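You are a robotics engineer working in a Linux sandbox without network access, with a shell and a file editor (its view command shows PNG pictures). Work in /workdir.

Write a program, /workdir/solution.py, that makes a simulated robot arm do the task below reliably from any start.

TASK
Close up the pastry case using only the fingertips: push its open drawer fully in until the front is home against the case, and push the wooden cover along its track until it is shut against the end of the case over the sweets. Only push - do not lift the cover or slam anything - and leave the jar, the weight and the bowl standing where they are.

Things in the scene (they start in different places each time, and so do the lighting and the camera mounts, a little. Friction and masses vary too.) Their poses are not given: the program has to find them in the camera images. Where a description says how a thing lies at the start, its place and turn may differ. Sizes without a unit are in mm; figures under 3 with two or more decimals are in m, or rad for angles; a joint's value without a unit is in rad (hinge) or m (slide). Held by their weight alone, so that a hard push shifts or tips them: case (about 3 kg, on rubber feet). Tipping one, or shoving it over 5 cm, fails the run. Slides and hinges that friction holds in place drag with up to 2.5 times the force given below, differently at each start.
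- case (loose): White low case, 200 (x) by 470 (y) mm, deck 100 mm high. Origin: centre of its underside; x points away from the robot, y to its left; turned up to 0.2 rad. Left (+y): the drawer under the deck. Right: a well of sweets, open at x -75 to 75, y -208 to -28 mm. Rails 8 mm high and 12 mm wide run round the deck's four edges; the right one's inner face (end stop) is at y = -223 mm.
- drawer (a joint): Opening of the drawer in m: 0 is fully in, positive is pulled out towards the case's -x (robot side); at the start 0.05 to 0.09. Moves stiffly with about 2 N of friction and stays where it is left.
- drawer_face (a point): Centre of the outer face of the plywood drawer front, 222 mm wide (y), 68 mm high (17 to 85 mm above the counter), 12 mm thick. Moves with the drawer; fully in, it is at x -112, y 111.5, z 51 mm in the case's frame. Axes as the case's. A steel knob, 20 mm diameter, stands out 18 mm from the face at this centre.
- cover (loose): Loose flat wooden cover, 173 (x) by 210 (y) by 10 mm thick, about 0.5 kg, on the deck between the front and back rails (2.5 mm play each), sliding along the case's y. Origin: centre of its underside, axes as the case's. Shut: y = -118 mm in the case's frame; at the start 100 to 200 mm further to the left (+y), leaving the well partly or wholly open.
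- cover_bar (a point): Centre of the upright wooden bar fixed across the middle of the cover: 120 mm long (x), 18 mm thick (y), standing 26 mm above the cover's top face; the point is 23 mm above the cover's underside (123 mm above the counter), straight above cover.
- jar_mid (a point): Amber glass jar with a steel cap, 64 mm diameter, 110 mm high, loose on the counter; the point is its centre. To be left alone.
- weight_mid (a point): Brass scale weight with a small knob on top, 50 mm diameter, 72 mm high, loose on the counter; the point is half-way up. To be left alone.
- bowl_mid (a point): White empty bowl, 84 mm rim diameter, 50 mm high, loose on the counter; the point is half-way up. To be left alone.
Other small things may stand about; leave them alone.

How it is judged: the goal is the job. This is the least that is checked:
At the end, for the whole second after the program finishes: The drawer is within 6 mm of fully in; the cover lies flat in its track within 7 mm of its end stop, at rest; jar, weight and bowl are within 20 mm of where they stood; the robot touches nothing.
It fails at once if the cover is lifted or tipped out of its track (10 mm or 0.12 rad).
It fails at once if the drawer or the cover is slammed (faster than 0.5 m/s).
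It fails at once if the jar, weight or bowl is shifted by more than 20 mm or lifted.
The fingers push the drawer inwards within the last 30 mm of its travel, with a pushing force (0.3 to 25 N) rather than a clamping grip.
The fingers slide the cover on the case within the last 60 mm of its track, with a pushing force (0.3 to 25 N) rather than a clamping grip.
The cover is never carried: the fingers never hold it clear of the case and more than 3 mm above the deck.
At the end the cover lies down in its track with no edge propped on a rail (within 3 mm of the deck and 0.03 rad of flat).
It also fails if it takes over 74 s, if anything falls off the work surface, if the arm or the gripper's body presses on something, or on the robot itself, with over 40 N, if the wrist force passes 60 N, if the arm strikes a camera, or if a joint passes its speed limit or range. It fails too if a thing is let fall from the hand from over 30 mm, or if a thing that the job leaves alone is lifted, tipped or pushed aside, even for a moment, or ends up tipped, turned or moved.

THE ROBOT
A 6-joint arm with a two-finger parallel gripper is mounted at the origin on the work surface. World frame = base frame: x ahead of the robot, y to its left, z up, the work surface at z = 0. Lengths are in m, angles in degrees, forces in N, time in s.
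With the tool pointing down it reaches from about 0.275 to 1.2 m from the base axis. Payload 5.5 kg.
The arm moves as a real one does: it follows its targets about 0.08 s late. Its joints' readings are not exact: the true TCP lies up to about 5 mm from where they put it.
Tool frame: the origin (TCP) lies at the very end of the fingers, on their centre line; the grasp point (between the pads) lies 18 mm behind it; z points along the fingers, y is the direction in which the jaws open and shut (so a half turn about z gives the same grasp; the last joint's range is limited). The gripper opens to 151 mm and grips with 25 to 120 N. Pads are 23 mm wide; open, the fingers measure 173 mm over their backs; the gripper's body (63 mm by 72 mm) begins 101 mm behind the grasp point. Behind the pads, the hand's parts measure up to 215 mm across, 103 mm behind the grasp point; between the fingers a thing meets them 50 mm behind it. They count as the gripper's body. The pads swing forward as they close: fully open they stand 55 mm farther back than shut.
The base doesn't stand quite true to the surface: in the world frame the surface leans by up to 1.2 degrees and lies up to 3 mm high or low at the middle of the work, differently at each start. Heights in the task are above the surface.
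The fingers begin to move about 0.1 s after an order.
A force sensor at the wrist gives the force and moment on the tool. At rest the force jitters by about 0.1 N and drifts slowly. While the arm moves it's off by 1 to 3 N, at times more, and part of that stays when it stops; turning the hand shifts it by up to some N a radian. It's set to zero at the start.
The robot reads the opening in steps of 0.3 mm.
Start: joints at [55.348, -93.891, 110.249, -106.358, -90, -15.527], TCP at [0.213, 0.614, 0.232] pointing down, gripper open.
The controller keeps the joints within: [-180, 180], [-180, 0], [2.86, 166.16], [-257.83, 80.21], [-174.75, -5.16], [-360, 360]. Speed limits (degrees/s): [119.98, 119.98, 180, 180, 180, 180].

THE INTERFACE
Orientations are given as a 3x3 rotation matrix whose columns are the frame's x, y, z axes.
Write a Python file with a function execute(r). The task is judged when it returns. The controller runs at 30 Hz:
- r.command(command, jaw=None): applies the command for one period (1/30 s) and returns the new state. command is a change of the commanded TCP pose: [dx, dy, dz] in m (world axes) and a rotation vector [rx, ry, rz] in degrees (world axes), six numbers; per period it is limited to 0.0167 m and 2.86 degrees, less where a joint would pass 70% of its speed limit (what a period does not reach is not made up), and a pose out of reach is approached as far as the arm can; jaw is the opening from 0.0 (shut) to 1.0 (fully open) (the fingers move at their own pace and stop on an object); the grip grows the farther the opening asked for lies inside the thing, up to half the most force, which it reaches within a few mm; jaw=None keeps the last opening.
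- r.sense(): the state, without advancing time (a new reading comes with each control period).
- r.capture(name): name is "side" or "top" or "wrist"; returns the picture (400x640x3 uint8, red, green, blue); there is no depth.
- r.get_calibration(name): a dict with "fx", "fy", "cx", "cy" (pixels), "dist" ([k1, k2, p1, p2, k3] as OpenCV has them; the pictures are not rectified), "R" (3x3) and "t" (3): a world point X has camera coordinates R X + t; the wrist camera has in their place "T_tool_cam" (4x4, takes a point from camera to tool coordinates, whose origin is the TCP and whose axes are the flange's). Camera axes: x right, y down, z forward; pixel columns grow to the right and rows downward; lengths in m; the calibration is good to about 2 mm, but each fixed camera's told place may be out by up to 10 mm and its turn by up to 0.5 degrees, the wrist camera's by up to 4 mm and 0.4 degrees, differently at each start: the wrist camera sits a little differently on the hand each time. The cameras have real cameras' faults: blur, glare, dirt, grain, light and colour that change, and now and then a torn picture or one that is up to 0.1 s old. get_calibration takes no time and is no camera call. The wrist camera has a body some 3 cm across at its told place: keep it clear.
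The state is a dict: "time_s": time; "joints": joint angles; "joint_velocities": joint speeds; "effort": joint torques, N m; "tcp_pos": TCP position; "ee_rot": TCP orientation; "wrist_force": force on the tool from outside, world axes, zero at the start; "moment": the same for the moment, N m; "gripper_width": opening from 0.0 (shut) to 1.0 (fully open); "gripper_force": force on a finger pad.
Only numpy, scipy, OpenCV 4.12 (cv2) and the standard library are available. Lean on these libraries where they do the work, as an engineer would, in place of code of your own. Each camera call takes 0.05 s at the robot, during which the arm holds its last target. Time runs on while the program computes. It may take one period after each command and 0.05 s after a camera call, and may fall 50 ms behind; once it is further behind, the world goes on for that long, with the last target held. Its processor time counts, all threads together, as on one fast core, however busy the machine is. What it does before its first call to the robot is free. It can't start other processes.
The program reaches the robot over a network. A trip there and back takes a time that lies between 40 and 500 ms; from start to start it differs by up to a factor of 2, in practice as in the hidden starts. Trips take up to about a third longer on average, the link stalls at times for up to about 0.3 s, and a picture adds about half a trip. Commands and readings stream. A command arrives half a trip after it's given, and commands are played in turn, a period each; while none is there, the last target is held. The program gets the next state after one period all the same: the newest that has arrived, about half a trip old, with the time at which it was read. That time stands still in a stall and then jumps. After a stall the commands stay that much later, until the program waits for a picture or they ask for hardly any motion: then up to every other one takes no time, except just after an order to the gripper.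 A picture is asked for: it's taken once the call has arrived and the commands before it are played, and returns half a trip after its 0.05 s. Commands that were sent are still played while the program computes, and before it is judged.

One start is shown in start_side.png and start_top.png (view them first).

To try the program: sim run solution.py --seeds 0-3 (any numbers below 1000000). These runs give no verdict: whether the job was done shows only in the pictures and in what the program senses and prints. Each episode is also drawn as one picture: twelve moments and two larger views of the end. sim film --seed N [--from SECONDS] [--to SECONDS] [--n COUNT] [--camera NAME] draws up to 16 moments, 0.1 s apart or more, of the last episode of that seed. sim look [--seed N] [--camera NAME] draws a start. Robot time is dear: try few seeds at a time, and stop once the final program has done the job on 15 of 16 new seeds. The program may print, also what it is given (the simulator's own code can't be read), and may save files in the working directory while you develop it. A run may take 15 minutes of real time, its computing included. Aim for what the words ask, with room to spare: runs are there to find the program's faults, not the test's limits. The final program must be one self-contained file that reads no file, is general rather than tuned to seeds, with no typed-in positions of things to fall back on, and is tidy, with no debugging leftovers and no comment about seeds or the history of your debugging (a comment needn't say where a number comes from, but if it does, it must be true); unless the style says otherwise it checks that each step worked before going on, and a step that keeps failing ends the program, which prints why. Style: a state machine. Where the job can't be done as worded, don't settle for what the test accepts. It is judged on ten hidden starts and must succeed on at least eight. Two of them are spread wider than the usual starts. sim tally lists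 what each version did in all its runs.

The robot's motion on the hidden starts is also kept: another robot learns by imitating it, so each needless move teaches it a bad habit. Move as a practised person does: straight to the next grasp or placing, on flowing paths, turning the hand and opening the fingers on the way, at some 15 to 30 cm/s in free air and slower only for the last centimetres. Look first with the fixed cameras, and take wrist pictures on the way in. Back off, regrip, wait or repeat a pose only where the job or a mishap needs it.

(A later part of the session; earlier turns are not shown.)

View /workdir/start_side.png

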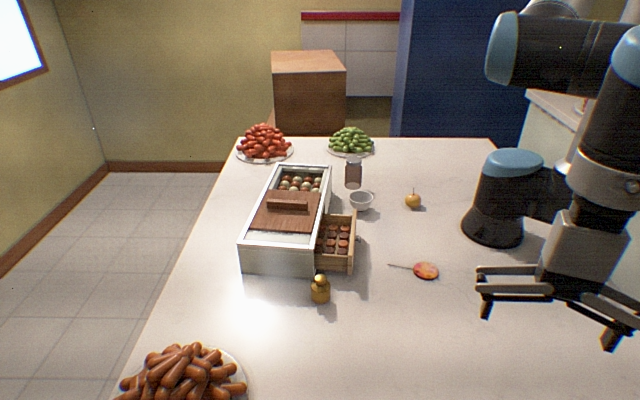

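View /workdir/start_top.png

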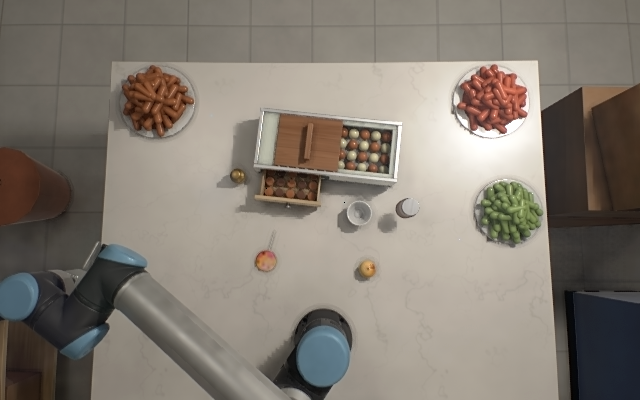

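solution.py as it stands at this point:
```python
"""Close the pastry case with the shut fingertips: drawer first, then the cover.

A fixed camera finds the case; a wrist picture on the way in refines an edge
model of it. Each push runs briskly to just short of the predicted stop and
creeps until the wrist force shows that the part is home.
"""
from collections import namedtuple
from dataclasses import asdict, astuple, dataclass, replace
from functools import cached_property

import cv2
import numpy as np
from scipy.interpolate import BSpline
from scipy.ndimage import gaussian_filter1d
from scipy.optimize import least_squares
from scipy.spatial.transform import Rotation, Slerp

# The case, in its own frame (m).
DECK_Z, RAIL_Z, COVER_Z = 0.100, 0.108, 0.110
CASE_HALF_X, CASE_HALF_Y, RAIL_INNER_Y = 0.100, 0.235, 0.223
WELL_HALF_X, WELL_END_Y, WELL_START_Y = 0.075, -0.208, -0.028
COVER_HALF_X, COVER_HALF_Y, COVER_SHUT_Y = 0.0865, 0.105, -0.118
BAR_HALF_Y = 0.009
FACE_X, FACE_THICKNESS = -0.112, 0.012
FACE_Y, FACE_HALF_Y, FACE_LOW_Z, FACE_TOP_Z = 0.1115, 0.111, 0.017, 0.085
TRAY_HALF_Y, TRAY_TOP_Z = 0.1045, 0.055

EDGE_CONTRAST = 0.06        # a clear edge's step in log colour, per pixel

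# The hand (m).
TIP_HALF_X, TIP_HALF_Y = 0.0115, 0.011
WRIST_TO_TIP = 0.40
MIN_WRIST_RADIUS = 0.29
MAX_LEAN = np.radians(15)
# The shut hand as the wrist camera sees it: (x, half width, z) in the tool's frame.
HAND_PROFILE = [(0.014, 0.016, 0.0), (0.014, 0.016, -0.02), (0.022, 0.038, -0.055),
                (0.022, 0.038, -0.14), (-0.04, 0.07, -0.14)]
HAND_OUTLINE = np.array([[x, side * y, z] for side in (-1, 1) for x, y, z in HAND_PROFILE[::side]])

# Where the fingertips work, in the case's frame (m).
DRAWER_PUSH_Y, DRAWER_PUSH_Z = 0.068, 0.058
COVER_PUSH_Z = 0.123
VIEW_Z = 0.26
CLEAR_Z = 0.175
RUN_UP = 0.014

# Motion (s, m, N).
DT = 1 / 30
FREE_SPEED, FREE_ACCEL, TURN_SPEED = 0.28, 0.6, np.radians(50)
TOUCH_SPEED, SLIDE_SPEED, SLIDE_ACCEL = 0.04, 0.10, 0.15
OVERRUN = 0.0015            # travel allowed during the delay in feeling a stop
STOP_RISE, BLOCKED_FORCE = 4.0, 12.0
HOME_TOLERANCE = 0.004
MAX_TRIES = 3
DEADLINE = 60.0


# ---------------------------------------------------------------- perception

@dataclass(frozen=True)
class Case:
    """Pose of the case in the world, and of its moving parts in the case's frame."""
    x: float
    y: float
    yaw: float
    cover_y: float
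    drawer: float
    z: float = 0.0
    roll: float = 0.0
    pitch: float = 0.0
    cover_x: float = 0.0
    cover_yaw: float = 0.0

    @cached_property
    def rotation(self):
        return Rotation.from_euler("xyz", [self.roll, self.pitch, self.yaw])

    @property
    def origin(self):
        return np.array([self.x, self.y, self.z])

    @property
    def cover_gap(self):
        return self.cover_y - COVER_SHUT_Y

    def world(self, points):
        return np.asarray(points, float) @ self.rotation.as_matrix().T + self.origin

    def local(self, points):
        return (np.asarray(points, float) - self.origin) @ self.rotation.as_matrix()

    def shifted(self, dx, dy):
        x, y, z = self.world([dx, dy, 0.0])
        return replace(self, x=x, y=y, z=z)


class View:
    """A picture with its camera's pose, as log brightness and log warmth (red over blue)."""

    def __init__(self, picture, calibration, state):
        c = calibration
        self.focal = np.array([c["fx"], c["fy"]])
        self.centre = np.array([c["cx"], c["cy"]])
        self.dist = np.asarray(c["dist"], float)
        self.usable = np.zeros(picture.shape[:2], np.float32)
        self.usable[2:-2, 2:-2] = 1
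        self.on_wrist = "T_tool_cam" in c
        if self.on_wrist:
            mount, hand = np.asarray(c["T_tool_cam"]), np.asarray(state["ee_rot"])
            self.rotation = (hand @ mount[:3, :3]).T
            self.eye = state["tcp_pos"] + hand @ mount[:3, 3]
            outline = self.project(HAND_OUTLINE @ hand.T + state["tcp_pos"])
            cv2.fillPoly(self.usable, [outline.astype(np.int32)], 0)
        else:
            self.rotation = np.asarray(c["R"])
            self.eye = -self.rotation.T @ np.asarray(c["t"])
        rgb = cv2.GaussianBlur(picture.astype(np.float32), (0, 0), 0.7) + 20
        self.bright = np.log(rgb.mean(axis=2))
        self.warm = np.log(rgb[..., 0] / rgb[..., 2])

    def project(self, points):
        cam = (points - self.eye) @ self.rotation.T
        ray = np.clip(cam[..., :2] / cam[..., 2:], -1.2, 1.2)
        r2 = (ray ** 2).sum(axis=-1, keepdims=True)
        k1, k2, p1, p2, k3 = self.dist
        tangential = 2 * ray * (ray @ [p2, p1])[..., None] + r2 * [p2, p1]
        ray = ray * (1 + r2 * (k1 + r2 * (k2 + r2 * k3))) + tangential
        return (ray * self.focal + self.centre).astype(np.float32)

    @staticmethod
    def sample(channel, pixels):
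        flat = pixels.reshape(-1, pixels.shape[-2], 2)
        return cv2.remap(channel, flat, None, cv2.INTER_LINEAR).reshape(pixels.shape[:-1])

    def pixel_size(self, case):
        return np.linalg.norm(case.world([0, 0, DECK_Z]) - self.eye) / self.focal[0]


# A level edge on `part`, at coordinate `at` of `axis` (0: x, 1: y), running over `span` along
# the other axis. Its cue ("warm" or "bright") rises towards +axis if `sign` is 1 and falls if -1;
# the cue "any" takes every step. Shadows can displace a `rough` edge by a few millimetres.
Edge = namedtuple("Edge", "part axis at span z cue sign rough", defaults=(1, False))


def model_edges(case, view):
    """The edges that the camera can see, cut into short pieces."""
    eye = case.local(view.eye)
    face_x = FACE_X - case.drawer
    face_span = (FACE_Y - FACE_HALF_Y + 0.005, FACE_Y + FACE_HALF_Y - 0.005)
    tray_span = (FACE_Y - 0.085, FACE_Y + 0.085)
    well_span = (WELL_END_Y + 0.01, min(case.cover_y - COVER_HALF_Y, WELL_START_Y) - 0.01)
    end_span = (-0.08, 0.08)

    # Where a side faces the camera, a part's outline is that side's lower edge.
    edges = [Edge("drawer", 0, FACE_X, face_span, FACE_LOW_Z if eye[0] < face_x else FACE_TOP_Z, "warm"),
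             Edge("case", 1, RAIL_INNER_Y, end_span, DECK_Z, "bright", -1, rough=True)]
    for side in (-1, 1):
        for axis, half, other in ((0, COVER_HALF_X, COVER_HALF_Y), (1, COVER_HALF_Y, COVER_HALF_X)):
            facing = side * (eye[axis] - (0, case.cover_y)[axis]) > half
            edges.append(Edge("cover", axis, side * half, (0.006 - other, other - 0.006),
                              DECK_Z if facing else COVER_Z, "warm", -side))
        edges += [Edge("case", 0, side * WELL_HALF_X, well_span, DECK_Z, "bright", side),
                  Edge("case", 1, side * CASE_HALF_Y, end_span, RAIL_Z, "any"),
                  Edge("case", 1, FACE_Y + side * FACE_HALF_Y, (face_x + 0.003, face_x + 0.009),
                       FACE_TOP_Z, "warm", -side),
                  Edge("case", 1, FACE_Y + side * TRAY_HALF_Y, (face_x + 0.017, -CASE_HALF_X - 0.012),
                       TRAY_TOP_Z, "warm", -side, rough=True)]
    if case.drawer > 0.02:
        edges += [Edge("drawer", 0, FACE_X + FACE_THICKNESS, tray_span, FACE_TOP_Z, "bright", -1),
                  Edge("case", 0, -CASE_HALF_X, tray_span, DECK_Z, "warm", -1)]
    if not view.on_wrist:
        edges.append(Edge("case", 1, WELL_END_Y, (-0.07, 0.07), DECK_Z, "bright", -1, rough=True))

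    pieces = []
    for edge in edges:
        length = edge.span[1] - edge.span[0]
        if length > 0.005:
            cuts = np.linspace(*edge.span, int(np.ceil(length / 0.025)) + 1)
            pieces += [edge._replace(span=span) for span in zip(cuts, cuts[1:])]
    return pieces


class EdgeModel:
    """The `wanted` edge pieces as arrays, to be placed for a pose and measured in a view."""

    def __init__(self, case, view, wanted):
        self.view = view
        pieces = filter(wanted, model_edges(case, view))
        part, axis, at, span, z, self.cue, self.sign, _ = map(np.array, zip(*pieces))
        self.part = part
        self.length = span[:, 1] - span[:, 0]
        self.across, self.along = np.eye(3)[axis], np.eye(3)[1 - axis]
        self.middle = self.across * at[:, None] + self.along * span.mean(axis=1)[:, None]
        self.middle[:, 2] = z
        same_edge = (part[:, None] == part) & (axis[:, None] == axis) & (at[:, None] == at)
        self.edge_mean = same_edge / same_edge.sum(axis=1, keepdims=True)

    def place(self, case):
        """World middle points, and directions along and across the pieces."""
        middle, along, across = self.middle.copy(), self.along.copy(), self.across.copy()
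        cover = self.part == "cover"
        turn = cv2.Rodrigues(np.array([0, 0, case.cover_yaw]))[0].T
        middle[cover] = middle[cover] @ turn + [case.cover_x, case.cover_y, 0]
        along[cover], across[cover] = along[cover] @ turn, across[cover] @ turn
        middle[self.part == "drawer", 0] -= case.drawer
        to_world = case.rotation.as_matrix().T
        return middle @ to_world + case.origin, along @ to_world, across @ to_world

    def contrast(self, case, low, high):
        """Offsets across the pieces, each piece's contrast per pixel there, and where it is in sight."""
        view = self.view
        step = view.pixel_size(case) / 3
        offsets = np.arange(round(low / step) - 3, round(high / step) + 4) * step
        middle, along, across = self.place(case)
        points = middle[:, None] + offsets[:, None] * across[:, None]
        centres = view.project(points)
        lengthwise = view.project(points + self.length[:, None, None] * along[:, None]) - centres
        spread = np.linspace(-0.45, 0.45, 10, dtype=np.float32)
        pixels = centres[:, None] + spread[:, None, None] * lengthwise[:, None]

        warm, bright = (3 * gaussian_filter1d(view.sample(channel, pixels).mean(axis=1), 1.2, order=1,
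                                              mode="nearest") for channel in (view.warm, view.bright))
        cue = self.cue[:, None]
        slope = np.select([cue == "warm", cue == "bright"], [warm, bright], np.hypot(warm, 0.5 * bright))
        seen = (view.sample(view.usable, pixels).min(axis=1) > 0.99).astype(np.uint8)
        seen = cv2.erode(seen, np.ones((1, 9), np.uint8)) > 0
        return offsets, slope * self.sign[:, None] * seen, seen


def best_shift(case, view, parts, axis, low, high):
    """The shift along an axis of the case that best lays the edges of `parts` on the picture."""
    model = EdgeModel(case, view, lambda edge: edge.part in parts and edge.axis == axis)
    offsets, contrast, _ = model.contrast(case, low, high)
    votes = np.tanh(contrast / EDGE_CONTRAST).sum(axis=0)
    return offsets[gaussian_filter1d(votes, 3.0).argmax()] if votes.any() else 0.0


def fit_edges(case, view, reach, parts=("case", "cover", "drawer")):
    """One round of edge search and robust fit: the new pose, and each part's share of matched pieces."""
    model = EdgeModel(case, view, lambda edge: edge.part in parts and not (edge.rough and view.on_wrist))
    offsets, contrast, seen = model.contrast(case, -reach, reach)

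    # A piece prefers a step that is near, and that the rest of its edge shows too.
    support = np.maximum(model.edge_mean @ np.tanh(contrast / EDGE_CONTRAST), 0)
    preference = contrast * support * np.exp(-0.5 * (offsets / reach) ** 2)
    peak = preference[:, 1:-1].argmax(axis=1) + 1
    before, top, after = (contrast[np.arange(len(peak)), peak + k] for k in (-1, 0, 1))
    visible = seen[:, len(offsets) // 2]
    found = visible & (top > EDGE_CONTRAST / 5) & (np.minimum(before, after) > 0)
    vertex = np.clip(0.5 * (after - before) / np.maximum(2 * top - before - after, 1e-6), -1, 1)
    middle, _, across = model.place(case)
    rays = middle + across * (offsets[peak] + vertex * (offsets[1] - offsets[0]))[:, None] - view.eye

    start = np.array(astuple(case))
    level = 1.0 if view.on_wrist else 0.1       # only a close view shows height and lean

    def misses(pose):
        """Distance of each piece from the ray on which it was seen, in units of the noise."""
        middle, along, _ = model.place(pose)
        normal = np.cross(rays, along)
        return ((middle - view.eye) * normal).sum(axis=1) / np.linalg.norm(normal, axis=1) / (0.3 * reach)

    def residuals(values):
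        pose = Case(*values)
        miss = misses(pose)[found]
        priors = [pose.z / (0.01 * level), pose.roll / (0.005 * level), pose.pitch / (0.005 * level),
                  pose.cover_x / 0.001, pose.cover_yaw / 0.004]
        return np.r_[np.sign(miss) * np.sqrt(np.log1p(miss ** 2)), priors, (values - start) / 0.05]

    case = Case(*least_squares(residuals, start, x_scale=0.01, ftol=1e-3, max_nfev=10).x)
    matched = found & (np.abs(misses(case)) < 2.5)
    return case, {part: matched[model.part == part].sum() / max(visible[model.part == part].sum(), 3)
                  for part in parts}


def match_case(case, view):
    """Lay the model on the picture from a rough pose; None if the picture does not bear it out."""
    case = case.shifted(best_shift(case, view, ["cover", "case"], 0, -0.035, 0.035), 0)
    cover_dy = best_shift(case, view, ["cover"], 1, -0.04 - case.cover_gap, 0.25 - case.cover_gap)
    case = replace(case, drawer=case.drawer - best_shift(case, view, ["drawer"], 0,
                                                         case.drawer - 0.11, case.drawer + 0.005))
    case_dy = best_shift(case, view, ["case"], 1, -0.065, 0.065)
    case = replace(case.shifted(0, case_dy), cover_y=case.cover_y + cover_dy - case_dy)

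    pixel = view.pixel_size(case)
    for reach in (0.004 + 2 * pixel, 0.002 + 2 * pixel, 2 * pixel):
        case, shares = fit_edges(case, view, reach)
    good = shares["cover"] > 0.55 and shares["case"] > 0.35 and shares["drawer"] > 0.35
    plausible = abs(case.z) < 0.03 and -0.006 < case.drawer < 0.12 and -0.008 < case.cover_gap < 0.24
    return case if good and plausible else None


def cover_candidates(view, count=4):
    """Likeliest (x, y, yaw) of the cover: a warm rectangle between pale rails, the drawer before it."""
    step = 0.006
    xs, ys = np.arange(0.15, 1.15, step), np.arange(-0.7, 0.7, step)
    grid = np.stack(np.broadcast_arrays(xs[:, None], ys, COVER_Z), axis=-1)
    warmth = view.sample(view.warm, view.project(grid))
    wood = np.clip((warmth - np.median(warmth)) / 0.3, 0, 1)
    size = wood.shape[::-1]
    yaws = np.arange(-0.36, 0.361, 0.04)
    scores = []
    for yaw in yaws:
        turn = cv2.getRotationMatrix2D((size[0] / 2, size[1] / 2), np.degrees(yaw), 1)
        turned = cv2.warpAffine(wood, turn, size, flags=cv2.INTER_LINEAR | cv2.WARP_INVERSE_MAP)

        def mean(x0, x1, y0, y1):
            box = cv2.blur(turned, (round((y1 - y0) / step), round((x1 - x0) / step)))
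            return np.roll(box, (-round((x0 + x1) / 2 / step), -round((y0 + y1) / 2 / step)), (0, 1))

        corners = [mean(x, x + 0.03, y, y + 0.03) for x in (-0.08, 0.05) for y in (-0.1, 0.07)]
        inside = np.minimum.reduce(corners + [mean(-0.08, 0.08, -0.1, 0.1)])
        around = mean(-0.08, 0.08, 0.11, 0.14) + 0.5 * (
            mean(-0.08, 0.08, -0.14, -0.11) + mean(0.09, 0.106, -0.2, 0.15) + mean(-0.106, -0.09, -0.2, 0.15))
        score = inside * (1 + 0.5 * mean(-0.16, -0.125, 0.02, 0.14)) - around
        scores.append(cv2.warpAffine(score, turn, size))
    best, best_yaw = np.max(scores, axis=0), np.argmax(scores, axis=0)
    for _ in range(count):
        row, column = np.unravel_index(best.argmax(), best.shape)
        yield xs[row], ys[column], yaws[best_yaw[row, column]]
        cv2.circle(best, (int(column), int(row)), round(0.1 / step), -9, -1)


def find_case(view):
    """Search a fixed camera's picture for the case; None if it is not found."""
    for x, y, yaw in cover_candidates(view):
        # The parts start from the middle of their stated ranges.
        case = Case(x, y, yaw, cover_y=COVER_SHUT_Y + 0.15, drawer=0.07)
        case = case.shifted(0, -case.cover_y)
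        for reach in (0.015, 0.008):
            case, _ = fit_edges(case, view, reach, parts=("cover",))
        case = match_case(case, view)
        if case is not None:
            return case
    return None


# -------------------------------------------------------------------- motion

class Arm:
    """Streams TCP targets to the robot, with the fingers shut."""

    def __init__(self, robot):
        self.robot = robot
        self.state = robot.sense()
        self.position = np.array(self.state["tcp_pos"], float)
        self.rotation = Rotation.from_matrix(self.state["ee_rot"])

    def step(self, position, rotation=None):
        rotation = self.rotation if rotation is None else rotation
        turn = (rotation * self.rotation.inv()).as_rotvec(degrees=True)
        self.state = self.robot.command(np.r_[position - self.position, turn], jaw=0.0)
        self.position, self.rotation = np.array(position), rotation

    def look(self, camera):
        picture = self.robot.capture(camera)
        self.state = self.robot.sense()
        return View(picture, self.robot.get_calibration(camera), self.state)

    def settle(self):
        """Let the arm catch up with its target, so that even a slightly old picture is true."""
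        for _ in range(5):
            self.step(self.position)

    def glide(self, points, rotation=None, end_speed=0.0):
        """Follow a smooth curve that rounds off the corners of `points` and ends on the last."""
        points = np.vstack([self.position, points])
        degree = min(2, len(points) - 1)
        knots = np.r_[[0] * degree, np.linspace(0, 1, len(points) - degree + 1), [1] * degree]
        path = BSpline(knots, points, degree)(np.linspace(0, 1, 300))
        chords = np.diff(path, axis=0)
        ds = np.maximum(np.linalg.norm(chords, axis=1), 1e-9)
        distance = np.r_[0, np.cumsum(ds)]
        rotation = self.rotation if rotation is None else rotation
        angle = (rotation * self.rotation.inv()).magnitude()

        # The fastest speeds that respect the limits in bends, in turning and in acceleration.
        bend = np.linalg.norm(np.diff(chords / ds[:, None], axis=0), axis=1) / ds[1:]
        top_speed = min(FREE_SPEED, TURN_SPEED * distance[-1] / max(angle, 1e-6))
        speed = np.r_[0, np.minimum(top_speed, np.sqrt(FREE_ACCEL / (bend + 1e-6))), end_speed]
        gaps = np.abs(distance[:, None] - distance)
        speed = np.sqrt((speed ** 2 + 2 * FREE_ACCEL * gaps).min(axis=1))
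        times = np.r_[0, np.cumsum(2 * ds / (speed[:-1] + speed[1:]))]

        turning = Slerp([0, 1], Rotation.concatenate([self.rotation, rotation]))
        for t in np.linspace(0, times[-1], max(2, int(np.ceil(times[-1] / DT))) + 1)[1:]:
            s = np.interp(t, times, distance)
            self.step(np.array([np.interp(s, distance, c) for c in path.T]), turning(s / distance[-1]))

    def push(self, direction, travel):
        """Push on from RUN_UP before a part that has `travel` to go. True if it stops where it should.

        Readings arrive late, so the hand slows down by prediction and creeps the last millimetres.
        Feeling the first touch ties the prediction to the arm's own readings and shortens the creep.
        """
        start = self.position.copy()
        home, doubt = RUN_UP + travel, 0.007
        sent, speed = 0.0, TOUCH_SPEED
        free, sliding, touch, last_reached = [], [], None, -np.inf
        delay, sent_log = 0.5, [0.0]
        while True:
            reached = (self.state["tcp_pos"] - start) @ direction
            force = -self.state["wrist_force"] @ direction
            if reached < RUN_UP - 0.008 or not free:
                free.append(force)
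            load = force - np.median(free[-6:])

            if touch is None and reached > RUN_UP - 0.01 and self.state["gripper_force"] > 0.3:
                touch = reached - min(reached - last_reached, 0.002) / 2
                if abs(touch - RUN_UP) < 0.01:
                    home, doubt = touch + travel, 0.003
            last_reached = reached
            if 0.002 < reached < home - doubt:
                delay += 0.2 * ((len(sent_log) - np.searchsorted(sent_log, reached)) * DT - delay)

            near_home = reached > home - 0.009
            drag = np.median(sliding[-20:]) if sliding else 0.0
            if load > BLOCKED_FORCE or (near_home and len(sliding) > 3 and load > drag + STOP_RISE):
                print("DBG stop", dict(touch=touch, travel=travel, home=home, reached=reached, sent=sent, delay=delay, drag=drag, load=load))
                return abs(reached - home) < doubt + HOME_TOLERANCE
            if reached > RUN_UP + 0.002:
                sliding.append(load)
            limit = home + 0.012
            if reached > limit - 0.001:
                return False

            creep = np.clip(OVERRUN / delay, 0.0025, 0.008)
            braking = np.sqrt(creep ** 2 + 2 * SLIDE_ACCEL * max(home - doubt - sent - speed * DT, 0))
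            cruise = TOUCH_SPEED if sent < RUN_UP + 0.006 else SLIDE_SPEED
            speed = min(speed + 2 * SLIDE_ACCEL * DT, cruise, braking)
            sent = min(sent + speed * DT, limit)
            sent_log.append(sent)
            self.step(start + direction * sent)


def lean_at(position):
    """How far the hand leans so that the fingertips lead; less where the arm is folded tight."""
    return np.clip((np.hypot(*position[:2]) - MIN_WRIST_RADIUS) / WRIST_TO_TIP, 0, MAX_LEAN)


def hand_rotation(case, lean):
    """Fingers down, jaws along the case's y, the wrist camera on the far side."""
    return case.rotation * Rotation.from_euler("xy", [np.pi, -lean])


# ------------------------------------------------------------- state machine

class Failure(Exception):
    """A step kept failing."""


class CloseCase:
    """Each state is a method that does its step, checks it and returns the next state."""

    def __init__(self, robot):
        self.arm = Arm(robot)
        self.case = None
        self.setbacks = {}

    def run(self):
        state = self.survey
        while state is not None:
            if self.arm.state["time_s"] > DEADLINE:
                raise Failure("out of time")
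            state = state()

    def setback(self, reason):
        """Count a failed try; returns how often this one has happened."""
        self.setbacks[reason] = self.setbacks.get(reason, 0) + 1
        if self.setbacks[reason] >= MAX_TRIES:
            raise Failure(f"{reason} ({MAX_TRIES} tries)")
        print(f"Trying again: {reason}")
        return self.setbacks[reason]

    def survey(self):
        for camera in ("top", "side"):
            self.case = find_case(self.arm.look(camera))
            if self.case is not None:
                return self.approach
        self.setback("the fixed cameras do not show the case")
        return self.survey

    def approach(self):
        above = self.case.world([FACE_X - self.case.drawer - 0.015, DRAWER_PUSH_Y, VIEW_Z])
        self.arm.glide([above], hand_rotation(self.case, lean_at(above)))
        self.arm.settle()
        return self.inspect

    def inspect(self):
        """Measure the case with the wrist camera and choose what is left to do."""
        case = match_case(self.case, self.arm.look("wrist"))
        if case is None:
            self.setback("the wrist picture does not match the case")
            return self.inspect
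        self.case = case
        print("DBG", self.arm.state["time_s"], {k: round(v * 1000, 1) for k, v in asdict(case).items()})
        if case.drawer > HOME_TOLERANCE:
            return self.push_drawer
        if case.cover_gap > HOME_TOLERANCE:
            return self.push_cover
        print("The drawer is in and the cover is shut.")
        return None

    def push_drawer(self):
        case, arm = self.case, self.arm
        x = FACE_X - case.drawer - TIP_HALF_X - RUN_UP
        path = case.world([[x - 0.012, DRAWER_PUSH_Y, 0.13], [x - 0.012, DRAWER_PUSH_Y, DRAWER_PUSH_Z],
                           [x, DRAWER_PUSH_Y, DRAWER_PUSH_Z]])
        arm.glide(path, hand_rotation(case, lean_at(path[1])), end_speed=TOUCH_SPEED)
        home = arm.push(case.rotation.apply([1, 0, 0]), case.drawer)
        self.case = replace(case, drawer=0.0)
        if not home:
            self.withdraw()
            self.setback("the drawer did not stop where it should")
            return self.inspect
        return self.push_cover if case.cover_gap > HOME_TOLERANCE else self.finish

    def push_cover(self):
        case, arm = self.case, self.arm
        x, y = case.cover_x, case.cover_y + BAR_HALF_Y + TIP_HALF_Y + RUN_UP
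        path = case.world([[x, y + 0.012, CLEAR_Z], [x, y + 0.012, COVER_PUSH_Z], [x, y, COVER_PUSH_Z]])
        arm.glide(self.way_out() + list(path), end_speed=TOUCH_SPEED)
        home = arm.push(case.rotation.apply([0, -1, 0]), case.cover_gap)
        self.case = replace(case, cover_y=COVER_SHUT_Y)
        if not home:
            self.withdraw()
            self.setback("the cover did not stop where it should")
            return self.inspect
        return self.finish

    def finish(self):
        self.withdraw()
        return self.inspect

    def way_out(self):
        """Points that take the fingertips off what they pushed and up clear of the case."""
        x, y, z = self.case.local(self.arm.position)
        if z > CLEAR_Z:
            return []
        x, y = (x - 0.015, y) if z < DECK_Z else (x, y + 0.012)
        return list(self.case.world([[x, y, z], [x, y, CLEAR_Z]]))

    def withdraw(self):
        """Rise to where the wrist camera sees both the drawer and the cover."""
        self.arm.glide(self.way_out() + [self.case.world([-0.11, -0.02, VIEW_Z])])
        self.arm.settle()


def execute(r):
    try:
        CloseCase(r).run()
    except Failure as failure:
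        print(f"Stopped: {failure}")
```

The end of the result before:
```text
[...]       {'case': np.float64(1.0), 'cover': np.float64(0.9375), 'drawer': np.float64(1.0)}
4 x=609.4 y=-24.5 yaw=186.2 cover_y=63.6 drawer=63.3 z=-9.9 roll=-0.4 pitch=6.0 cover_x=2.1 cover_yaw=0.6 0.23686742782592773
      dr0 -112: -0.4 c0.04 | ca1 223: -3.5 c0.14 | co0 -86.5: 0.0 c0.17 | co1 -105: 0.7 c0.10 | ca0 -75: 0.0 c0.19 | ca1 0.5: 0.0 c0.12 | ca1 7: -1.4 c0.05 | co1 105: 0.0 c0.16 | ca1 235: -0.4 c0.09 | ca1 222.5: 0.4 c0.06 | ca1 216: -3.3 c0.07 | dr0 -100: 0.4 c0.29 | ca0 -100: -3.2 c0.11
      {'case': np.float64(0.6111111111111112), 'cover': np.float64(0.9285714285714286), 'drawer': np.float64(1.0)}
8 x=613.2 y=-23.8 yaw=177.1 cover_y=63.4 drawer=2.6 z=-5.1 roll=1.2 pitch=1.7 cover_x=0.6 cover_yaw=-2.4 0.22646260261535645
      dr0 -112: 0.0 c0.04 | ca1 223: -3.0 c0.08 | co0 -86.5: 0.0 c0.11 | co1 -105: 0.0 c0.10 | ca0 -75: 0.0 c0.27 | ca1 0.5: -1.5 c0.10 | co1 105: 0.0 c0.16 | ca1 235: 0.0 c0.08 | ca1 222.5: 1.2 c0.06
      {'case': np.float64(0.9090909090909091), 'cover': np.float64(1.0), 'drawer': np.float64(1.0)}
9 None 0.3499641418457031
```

```bash
cd /workdir; python3 - <<'E'
s=open('solution.py').read()
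def rep(a,b):
    global s
    assert s.count(a)==1,a
    s=s.replace(a,b)
rep('''                  Edge("case", 1, side * CASE_HALF_Y, end_span, RAIL_Z, "any"),
''','''                  Edge("case", 1, side * CASE_HALF_Y, end_span, RAIL_Z, "any"),
                  Edge("case", 1, side * RAIL_INNER_Y, end_span, RAIL_Z, "any", rough=True),
''')
rep('''    return offsets[gaussian_filter1d(votes, 3.0).argmax()] if votes.any() else 0.0''',
'''    votes = gaussian_filter1d(votes, 3.0) * (2 + np.exp(-(offsets / 0.02) ** 2))
    return offsets[votes.argmax()] if votes.any() else 0.0''')
a=s.index('    cover_dy = best_shift'); b=s.index('    for reach in (0.004 + 2')
s=s[:a]+'''    dy = best_shift(case, view, ["cover"], 1, -0.04 - case.cover_gap, 0.25 - case.cover_gap)
    case = replace(case, cover_y=case.cover_y + dy)
    pixel = view.pixel_size(case)
    for reach in (0.005 + 2 * pixel, 0.002 + 2 * pixel):
        case, _ = fit_edges(case, view, reach, parts=("cover",))

    dx = best_shift(case, view, ["drawer"], 0, case.drawer - 0.11, case.drawer + 0.005)
    case = replace(case, drawer=case.drawer - dx)
    dy = best_shift(case, view, ["case"], 1, -0.065, 0.065)
    case = replace(case.shifted(0, dy), cover_y=case.cover_y - dy)
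'''+s[b:]
rep("(0.004 + 2 * pixel, 0.002 + 2 * pixel, 2 * pixel)","(0.003 + 2 * pixel, 2 * pixel)")
rep('''        case = case.shifted(0, -case.cover_y)
        for reach in (0.015, 0.008):
            case, _ = fit_edges(case, view, reach, parts=("cover",))
        case = match_case(case, view)
''','''        case = match_case(case.shifted(0, -case.cover_y), view)
''')
rep('''["cover", "case"], 0, -0.035''','''["cover"], 0, -0.035''')
rep('''shares["drawer"] > 0.35''','''shares["drawer"] > 0.45''')
open('solution.py','w').write(s)
E
python3 tv.py | cut -c1-400
cat > dev.py <<'E'
import sys,re
s=open('solution.py').read()
s+='''

import pickle, time as _t
_execute = execute
class _Rec:
    def __init__(s, r): s.r=r; s.views=[]; s.log=[]
    def sense(s): return s.r.sense()
    def get_calibration(s,n): return s.r.get_calibration(n)
    def command(s,c,jaw=None):
        st=s.r.command(c,jaw=jaw); s.log.append(np.r_[st['time_s'],c,st['tcp_pos'],st['wrist_force'],st['gripper_force'],st['joints']]); return st
    def capture(s,n):
        im=s.r.capture(n); s.views.append((n,im,s.r.get_calibration(n),s.r.sense())); return im
def execute(r):
    R=_Rec(r)
    try: _execute(R)
    finally:
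        k=int(_t.time()*1000); print('rec',k)
        pickle.dump(dict(views=R.views,log=np.array(R.log)),open('/workdir/d/r_%d.pkl'%k,'wb'))
'''
open('run_dev.py','w').write(s)
E
```

```text
1 x=618.1 y=81.5 yaw=-161.7 cover_y=3.2 drawer=71.2 z=0.2 roll=0.0 pitch=-0.0 cover_x=1.5 cover_yaw=-0.7 0.6601190567016602
      dr0 -112: 0.0 c0.09 | ca1 223: 0.5 c0.15 | co0 -86.5: 0.0 c0.20 | co1 -105: 8.7 c0.05 | ca0 -75: 0.5 c0.09 | ca1 -235: 9.7 c0.01 | ca1 -223: 4.9 c0.03 | ca1 0.5: -11.7 c-0.00 | ca1 7: 1.0 c0.04 | co0 86.5: 1.0 c0.14 | co1 105: 0.0 c0.16 | ca0 75: -2.9 c0.21 | ca1 235: -6.8 c0.11 | ca1 222.5: 0.0 c0.00 | ca1 216: 8.7 c0.08 | dr0 -100: 0.0 c0.31 | ca0 -100: -1.0 c0.19 | ca1 -208: -5.3 c0.05
      {'case': np.float64(0.8125), 'cover': np.float64(0.9666666666666667), 'drawer': np.float64(1.0)}
0 x=619.1 y=75.4 yaw=-160.7 cover_y=1.7 drawer=73.3 z=0.0 roll=0.0 pitch=0.0 cover_x=0.8 cover_yaw=-0.4 0.36696767807006836
      dr0 -112: -1.1 c0.06 | ca1 223: 3.9 c0.13 | co0 -86.5: 0.0 c0.14 | co1 -105: -3.3 c0.09 | ca0 -75: 1.1 c0.38 | ca1 -235: 10.0 c0.08 | ca1 -223: -1.1 c0.08 | ca1 0.5: -2.2 c0.04 | ca1 7: 1.1 c0.07 | co0 86.5: 1.1 c0.12 | co1 105: 1.1 c0.13 | ca0 75: -1.7 c0.32 | ca1 235: -4.5 c0.11 | ca1 222.5: 11.1 c0.03 | ca1 216: -8.9 c0.12 | dr0 -100: 1.1 c0.39 | ca0 -100: -1.1 c0.14 | ca1 -208: 5.0 c0.39
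      {'case': np.float64(0.859375), 'cover': np.float64(0.9333333333333333), 'drawer': np.float64(1.0)}
2 x=605.5 y=69.4 yaw=-170.1 cover_y=0.5 drawer=75.8 z=-4.7 roll=3.1 pitch=1.0 cover_x=0.5 cover_yaw=-0.2 0.19405388832092285
      ca1 223: -1.9 c0.12 | co0 -86.5: 0.0 c0.16 | co1 -105: 0.4 c0.06 | ca0 -75: 0.0 c0.22 | ca1 -235: -0.4 c0.02 | ca1 -223: 1.2 c0.09 | ca1 0.5: -1.2 c0.04 | ca1 7: -0.4 c0.09 | co1 105: 0.0 c0.11 | ca1 235: 0.4 c0.03 | ca1 222.5: -0.8 c0.06 | ca1 216: -3.8 c0.07 | dr0 -100: 0.0 c0.20 | ca0 -100: 0.0 c0.07
      {'case': np.float64(1.0), 'cover': np.float64(1.0), 'drawer': np.float64(1.0)}
3 x=605.5 y=71.1 yaw=-167.5 cover_y=-0.3 drawer=75.2 z=-5.3 roll=1.9 pitch=-1.1 cover_x=0.7 cover_yaw=0.3 0.21082568168640137
      ca1 223: -2.1 c0.11 | co0 -86.5: 0.0 c0.14 | co1 -105: 0.8 c0.06 | ca0 -75: 0.0 c0.23 | ca1 -235: 0.0 c0.02 | ca1 -223: 0.8 c0.10 | ca1 0.5: -1.2 c0.05 | ca1 7: -1.2 c0.05 | co1 105: 0.0 c0.13 | ca1 235: 0.0 c0.04 | ca1 222.5: -1.2 c0.05 | ca1 216: -3.8 c0.06 | dr0 -100: -0.2 c0.19 | ca0 -100: 0.0 c0.08
      {'case': np.float64(1.0), 'cover': np.float64(1.0), 'drawer': np.float64(1.0)}
4 x=605.7 y=70.6 yaw=-170.4 cover_y=0.5 drawer=75.9 z=-6.7 roll=3.4 pitch=-0.4 cover_x=-0.2 cover_yaw=-3.3 0.21776485443115234
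      dr0 -112: 0.3 c0.08 | ca1 223: -1.4 c0.12 | co0 -86.5: 0.0 c0.13 | co1 -105: 0.7 c0.07 | ca0 -75: 0.0 c0.20 | ca1 0.5: -0.3 c0.05 | ca1 7: 1.0 c0.06 | co1 105: 0.0 c0.13 | ca1 235: 0.7 c0.03 | ca1 222.5: -0.7 c0.05 | ca1 216: -3.4 c0.02 | dr0 -100: -0.2 c0.28 | ca0 -100: -0.3 c0.07
      {'case': np.float64(1.0), 'cover': np.float64(1.0), 'drawer': np.float64(1.0)}
8 x=607.2 y=71.7 yaw=-167.1 cover_y=0.0 drawer=-0.9 z=-2.2 roll=0.5 pitch=-0.0 cover_x=0.5 cover_yaw=1.4 0.20022916793823242
      dr0 -112: 0.0 c0.06 | ca1 223: -0.7 c0.07 | co0 -86.5: 0.0 c0.16 | co1 -105: 0.0 c0.10 | ca0 -75: 0.0 c0.24 | ca1 0.5: 0.0 c0.09 | co1 105: 0.0 c0.12 | ca1 235: 0.0 c0.05 | ca1 222.5: -0.9 c0.05
      {'case': np.float64(1.0), 'cover': np.float64(1.0), 'drawer': np.float64(1.0)}
9 None 0.24366545677185059
1 x=607.5 y=-3.8 yaw=190.3 cover_y=39.0 drawer=60.9 z=-1.1 roll=0.2 pitch=-0.0 cover_x=1.1 cover_yaw=0.4 0.38864874839782715
      dr0 -112: 1.0 c0.07 | ca1 223: -5.1 c0.03 | co0 -86.5: 2.0 c0.14 | co1 -105: 8.1 c0.04 | ca0 -75: 2.0 c0.27 | ca1 -235: 9.1 c0.04 | ca1 -223: -2.0 c0.04 | ca1 0.5: -10.2 c0.01 | ca1 7: 9.7 c0.02 | co0 86.5: 0.0 c0.10 | co1 105: -2.0 c0.14 | ca0 75: -3.0 c0.28 | ca1 235: -10.2 c0.01 | ca1 222.5: -10.2 c0.03 | ca1 216: 9.7 c0.09 | dr0 -100: 0.0 c0.31 | ca0 -100: -2.0 c0.21 | ca1 -208: 3.0 c0.1
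      {'case': np.float64(0.828125), 'cover': np.float64(1.0), 'drawer': np.float64(0.9375)}
0 x=603.1 y=-11.3 yaw=185.7 cover_y=63.2 drawer=60.0 z=-1.0 roll=0.0 pitch=0.0 cover_x=0.5 cover_yaw=-0.5 0.4341156482696533
      dr0 -112: -1.1 c0.05 | ca1 223: -2.2 c0.08 | co0 -86.5: 2.2 c0.11 | co1 -105: 2.2 c0.08 | ca0 -75: 2.2 c0.30 | ca1 -235: 12.2 c0.05 | ca1 -223: 5.5 c0.07 | ca1 0.5: 0.0 c0.05 | ca1 7: 12.2 c0.13 | co0 86.5: -1.1 c0.12 | co1 105: 0.0 c0.13 | ca0 75: -2.8 c0.27 | ca1 235: 0.0 c0.06 | ca1 222.5: 1.1 c0.04 | ca1 216: -11.6 c0.11 | dr0 -100: 1.1 c0.39 | ca0 -100: 0.0 c0.15 | ca1 -208: 4.4 c0.35
      {'case': np.float64(0.9090909090909091), 'cover': np.float64(0.9333333333333333), 'drawer': np.float64(1.0)}
2 x=610.7 y=-26.9 yaw=178.7 cover_y=63.9 drawer=64.4 z=-6.5 roll=0.0 pitch=-0.6 cover_x=-0.4 cover_yaw=1.6 0.4902830123901367
      dr0 -112: 0.4 c0.06 | ca1 223: -1.8 c0.09 | co0 -86.5: 0.0 c0.14 | co1 -105: 1.6 c0.08 | ca0 -75: 0.0 c0.25 | ca1 -235: -0.2 c0.06 | ca1 -223: 3.9 c0.02 | ca1 0.5: -0.4 c0.11 | ca1 7: 2.8 c0.04 | co1 105: -0.2 c0.15 | ca1 235: 0.0 c0.08 | ca1 222.5: 0.4 c0.06 | ca1 216: -3.5 c0.06 | dr0 -100: 0.0 c0.31 | ca0 -100: 0.0 c0.10
      {'case': np.float64(1.0), 'cover': np.float64(0.9375), 'drawer': np.float64(1.0)}
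3 x=610.7 y=-25.1 yaw=178.6 cover_y=64.0 drawer=64.8 z=-6.6 roll=0.1 pitch=-1.8 cover_x=-1.3 cover_yaw=2.5 0.34076809883117676
      dr0 -112: 0.4 c0.06 | ca1 223: -2.2 c0.10 | co0 -86.5: -0.4 c0.19 | co1 -105: 1.4 c0.08 | ca0 -75: 0.0 c0.25 | ca1 -235: -0.4 c0.07 | ca1 -223: 4.1 c0.02 | ca1 0.5: -0.4 c0.08 | ca1 7: -1.2 c0.08 | co1 105: -0.6 c0.15 | ca1 235: 0.2 c0.09 | ca1 222.5: 0.4 c0.06 | ca1 216: -3.3 c0.03 | dr0 -100: -0.4 c0.32 | ca0 -100: 0.0 c0.11
      {'case': np.float64(1.0), 'cover': np.float64(0.9375), 'drawer': np.float64(1.0)}
4 x=609.4 y=-24.5 yaw=186.2 cover_y=63.6 drawer=63.3 z=-9.9 roll=-0.4 pitch=6.1 cover_x=2.1 cover_yaw=0.6 0.3474555015563965
      dr0 -112: -0.4 c0.04 | ca1 223: -1.9 c0.09 | co0 -86.5: 0.0 c0.17 | co1 -105: 0.7 c0.10 | ca0 -75: 0.0 c0.19 | ca1 0.5: 0.0 c0.12 | ca1 7: -1.4 c0.05 | co1 105: 0.0 c0.16 | ca1 235: -0.4 c0.09 | ca1 222.5: 0.4 c0.06 | ca1 216: -3.3 c0.07 | dr0 -100: 0.4 c0.29 | ca0 -100: -3.2 c0.11
      {'case': np.float64(0.6111111111111112), 'cover': np.float64(0.9285714285714286), 'drawer': np.float64(1.0)}
8 x=613.3 y=-23.8 yaw=176.9 cover_y=63.4 drawer=2.5 z=-5.0 roll=1.1 pitch=1.7 cover_x=0.5 cover_yaw=-2.1 0.2022700309753418
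      dr0 -112: 0.0 c0.04 | ca1 223: -1.8 c0.06 | co0 -86.5: 0.0 c0.11 | co1 -105: 0.0 c0.10 | ca0 -75: 0.0 c0.27 | ca1 0.5: -1.5 c0.10 | co1 105: 0.0 c0.16 | ca1 235: 0.0 c0.08 | ca1 222.5: 1.2 c0.06
      {'case': np.float64(1.0), 'cover': np.float64(1.0), 'drawer': np.float64(1.0)}
9 None 0.1971728801727295
```

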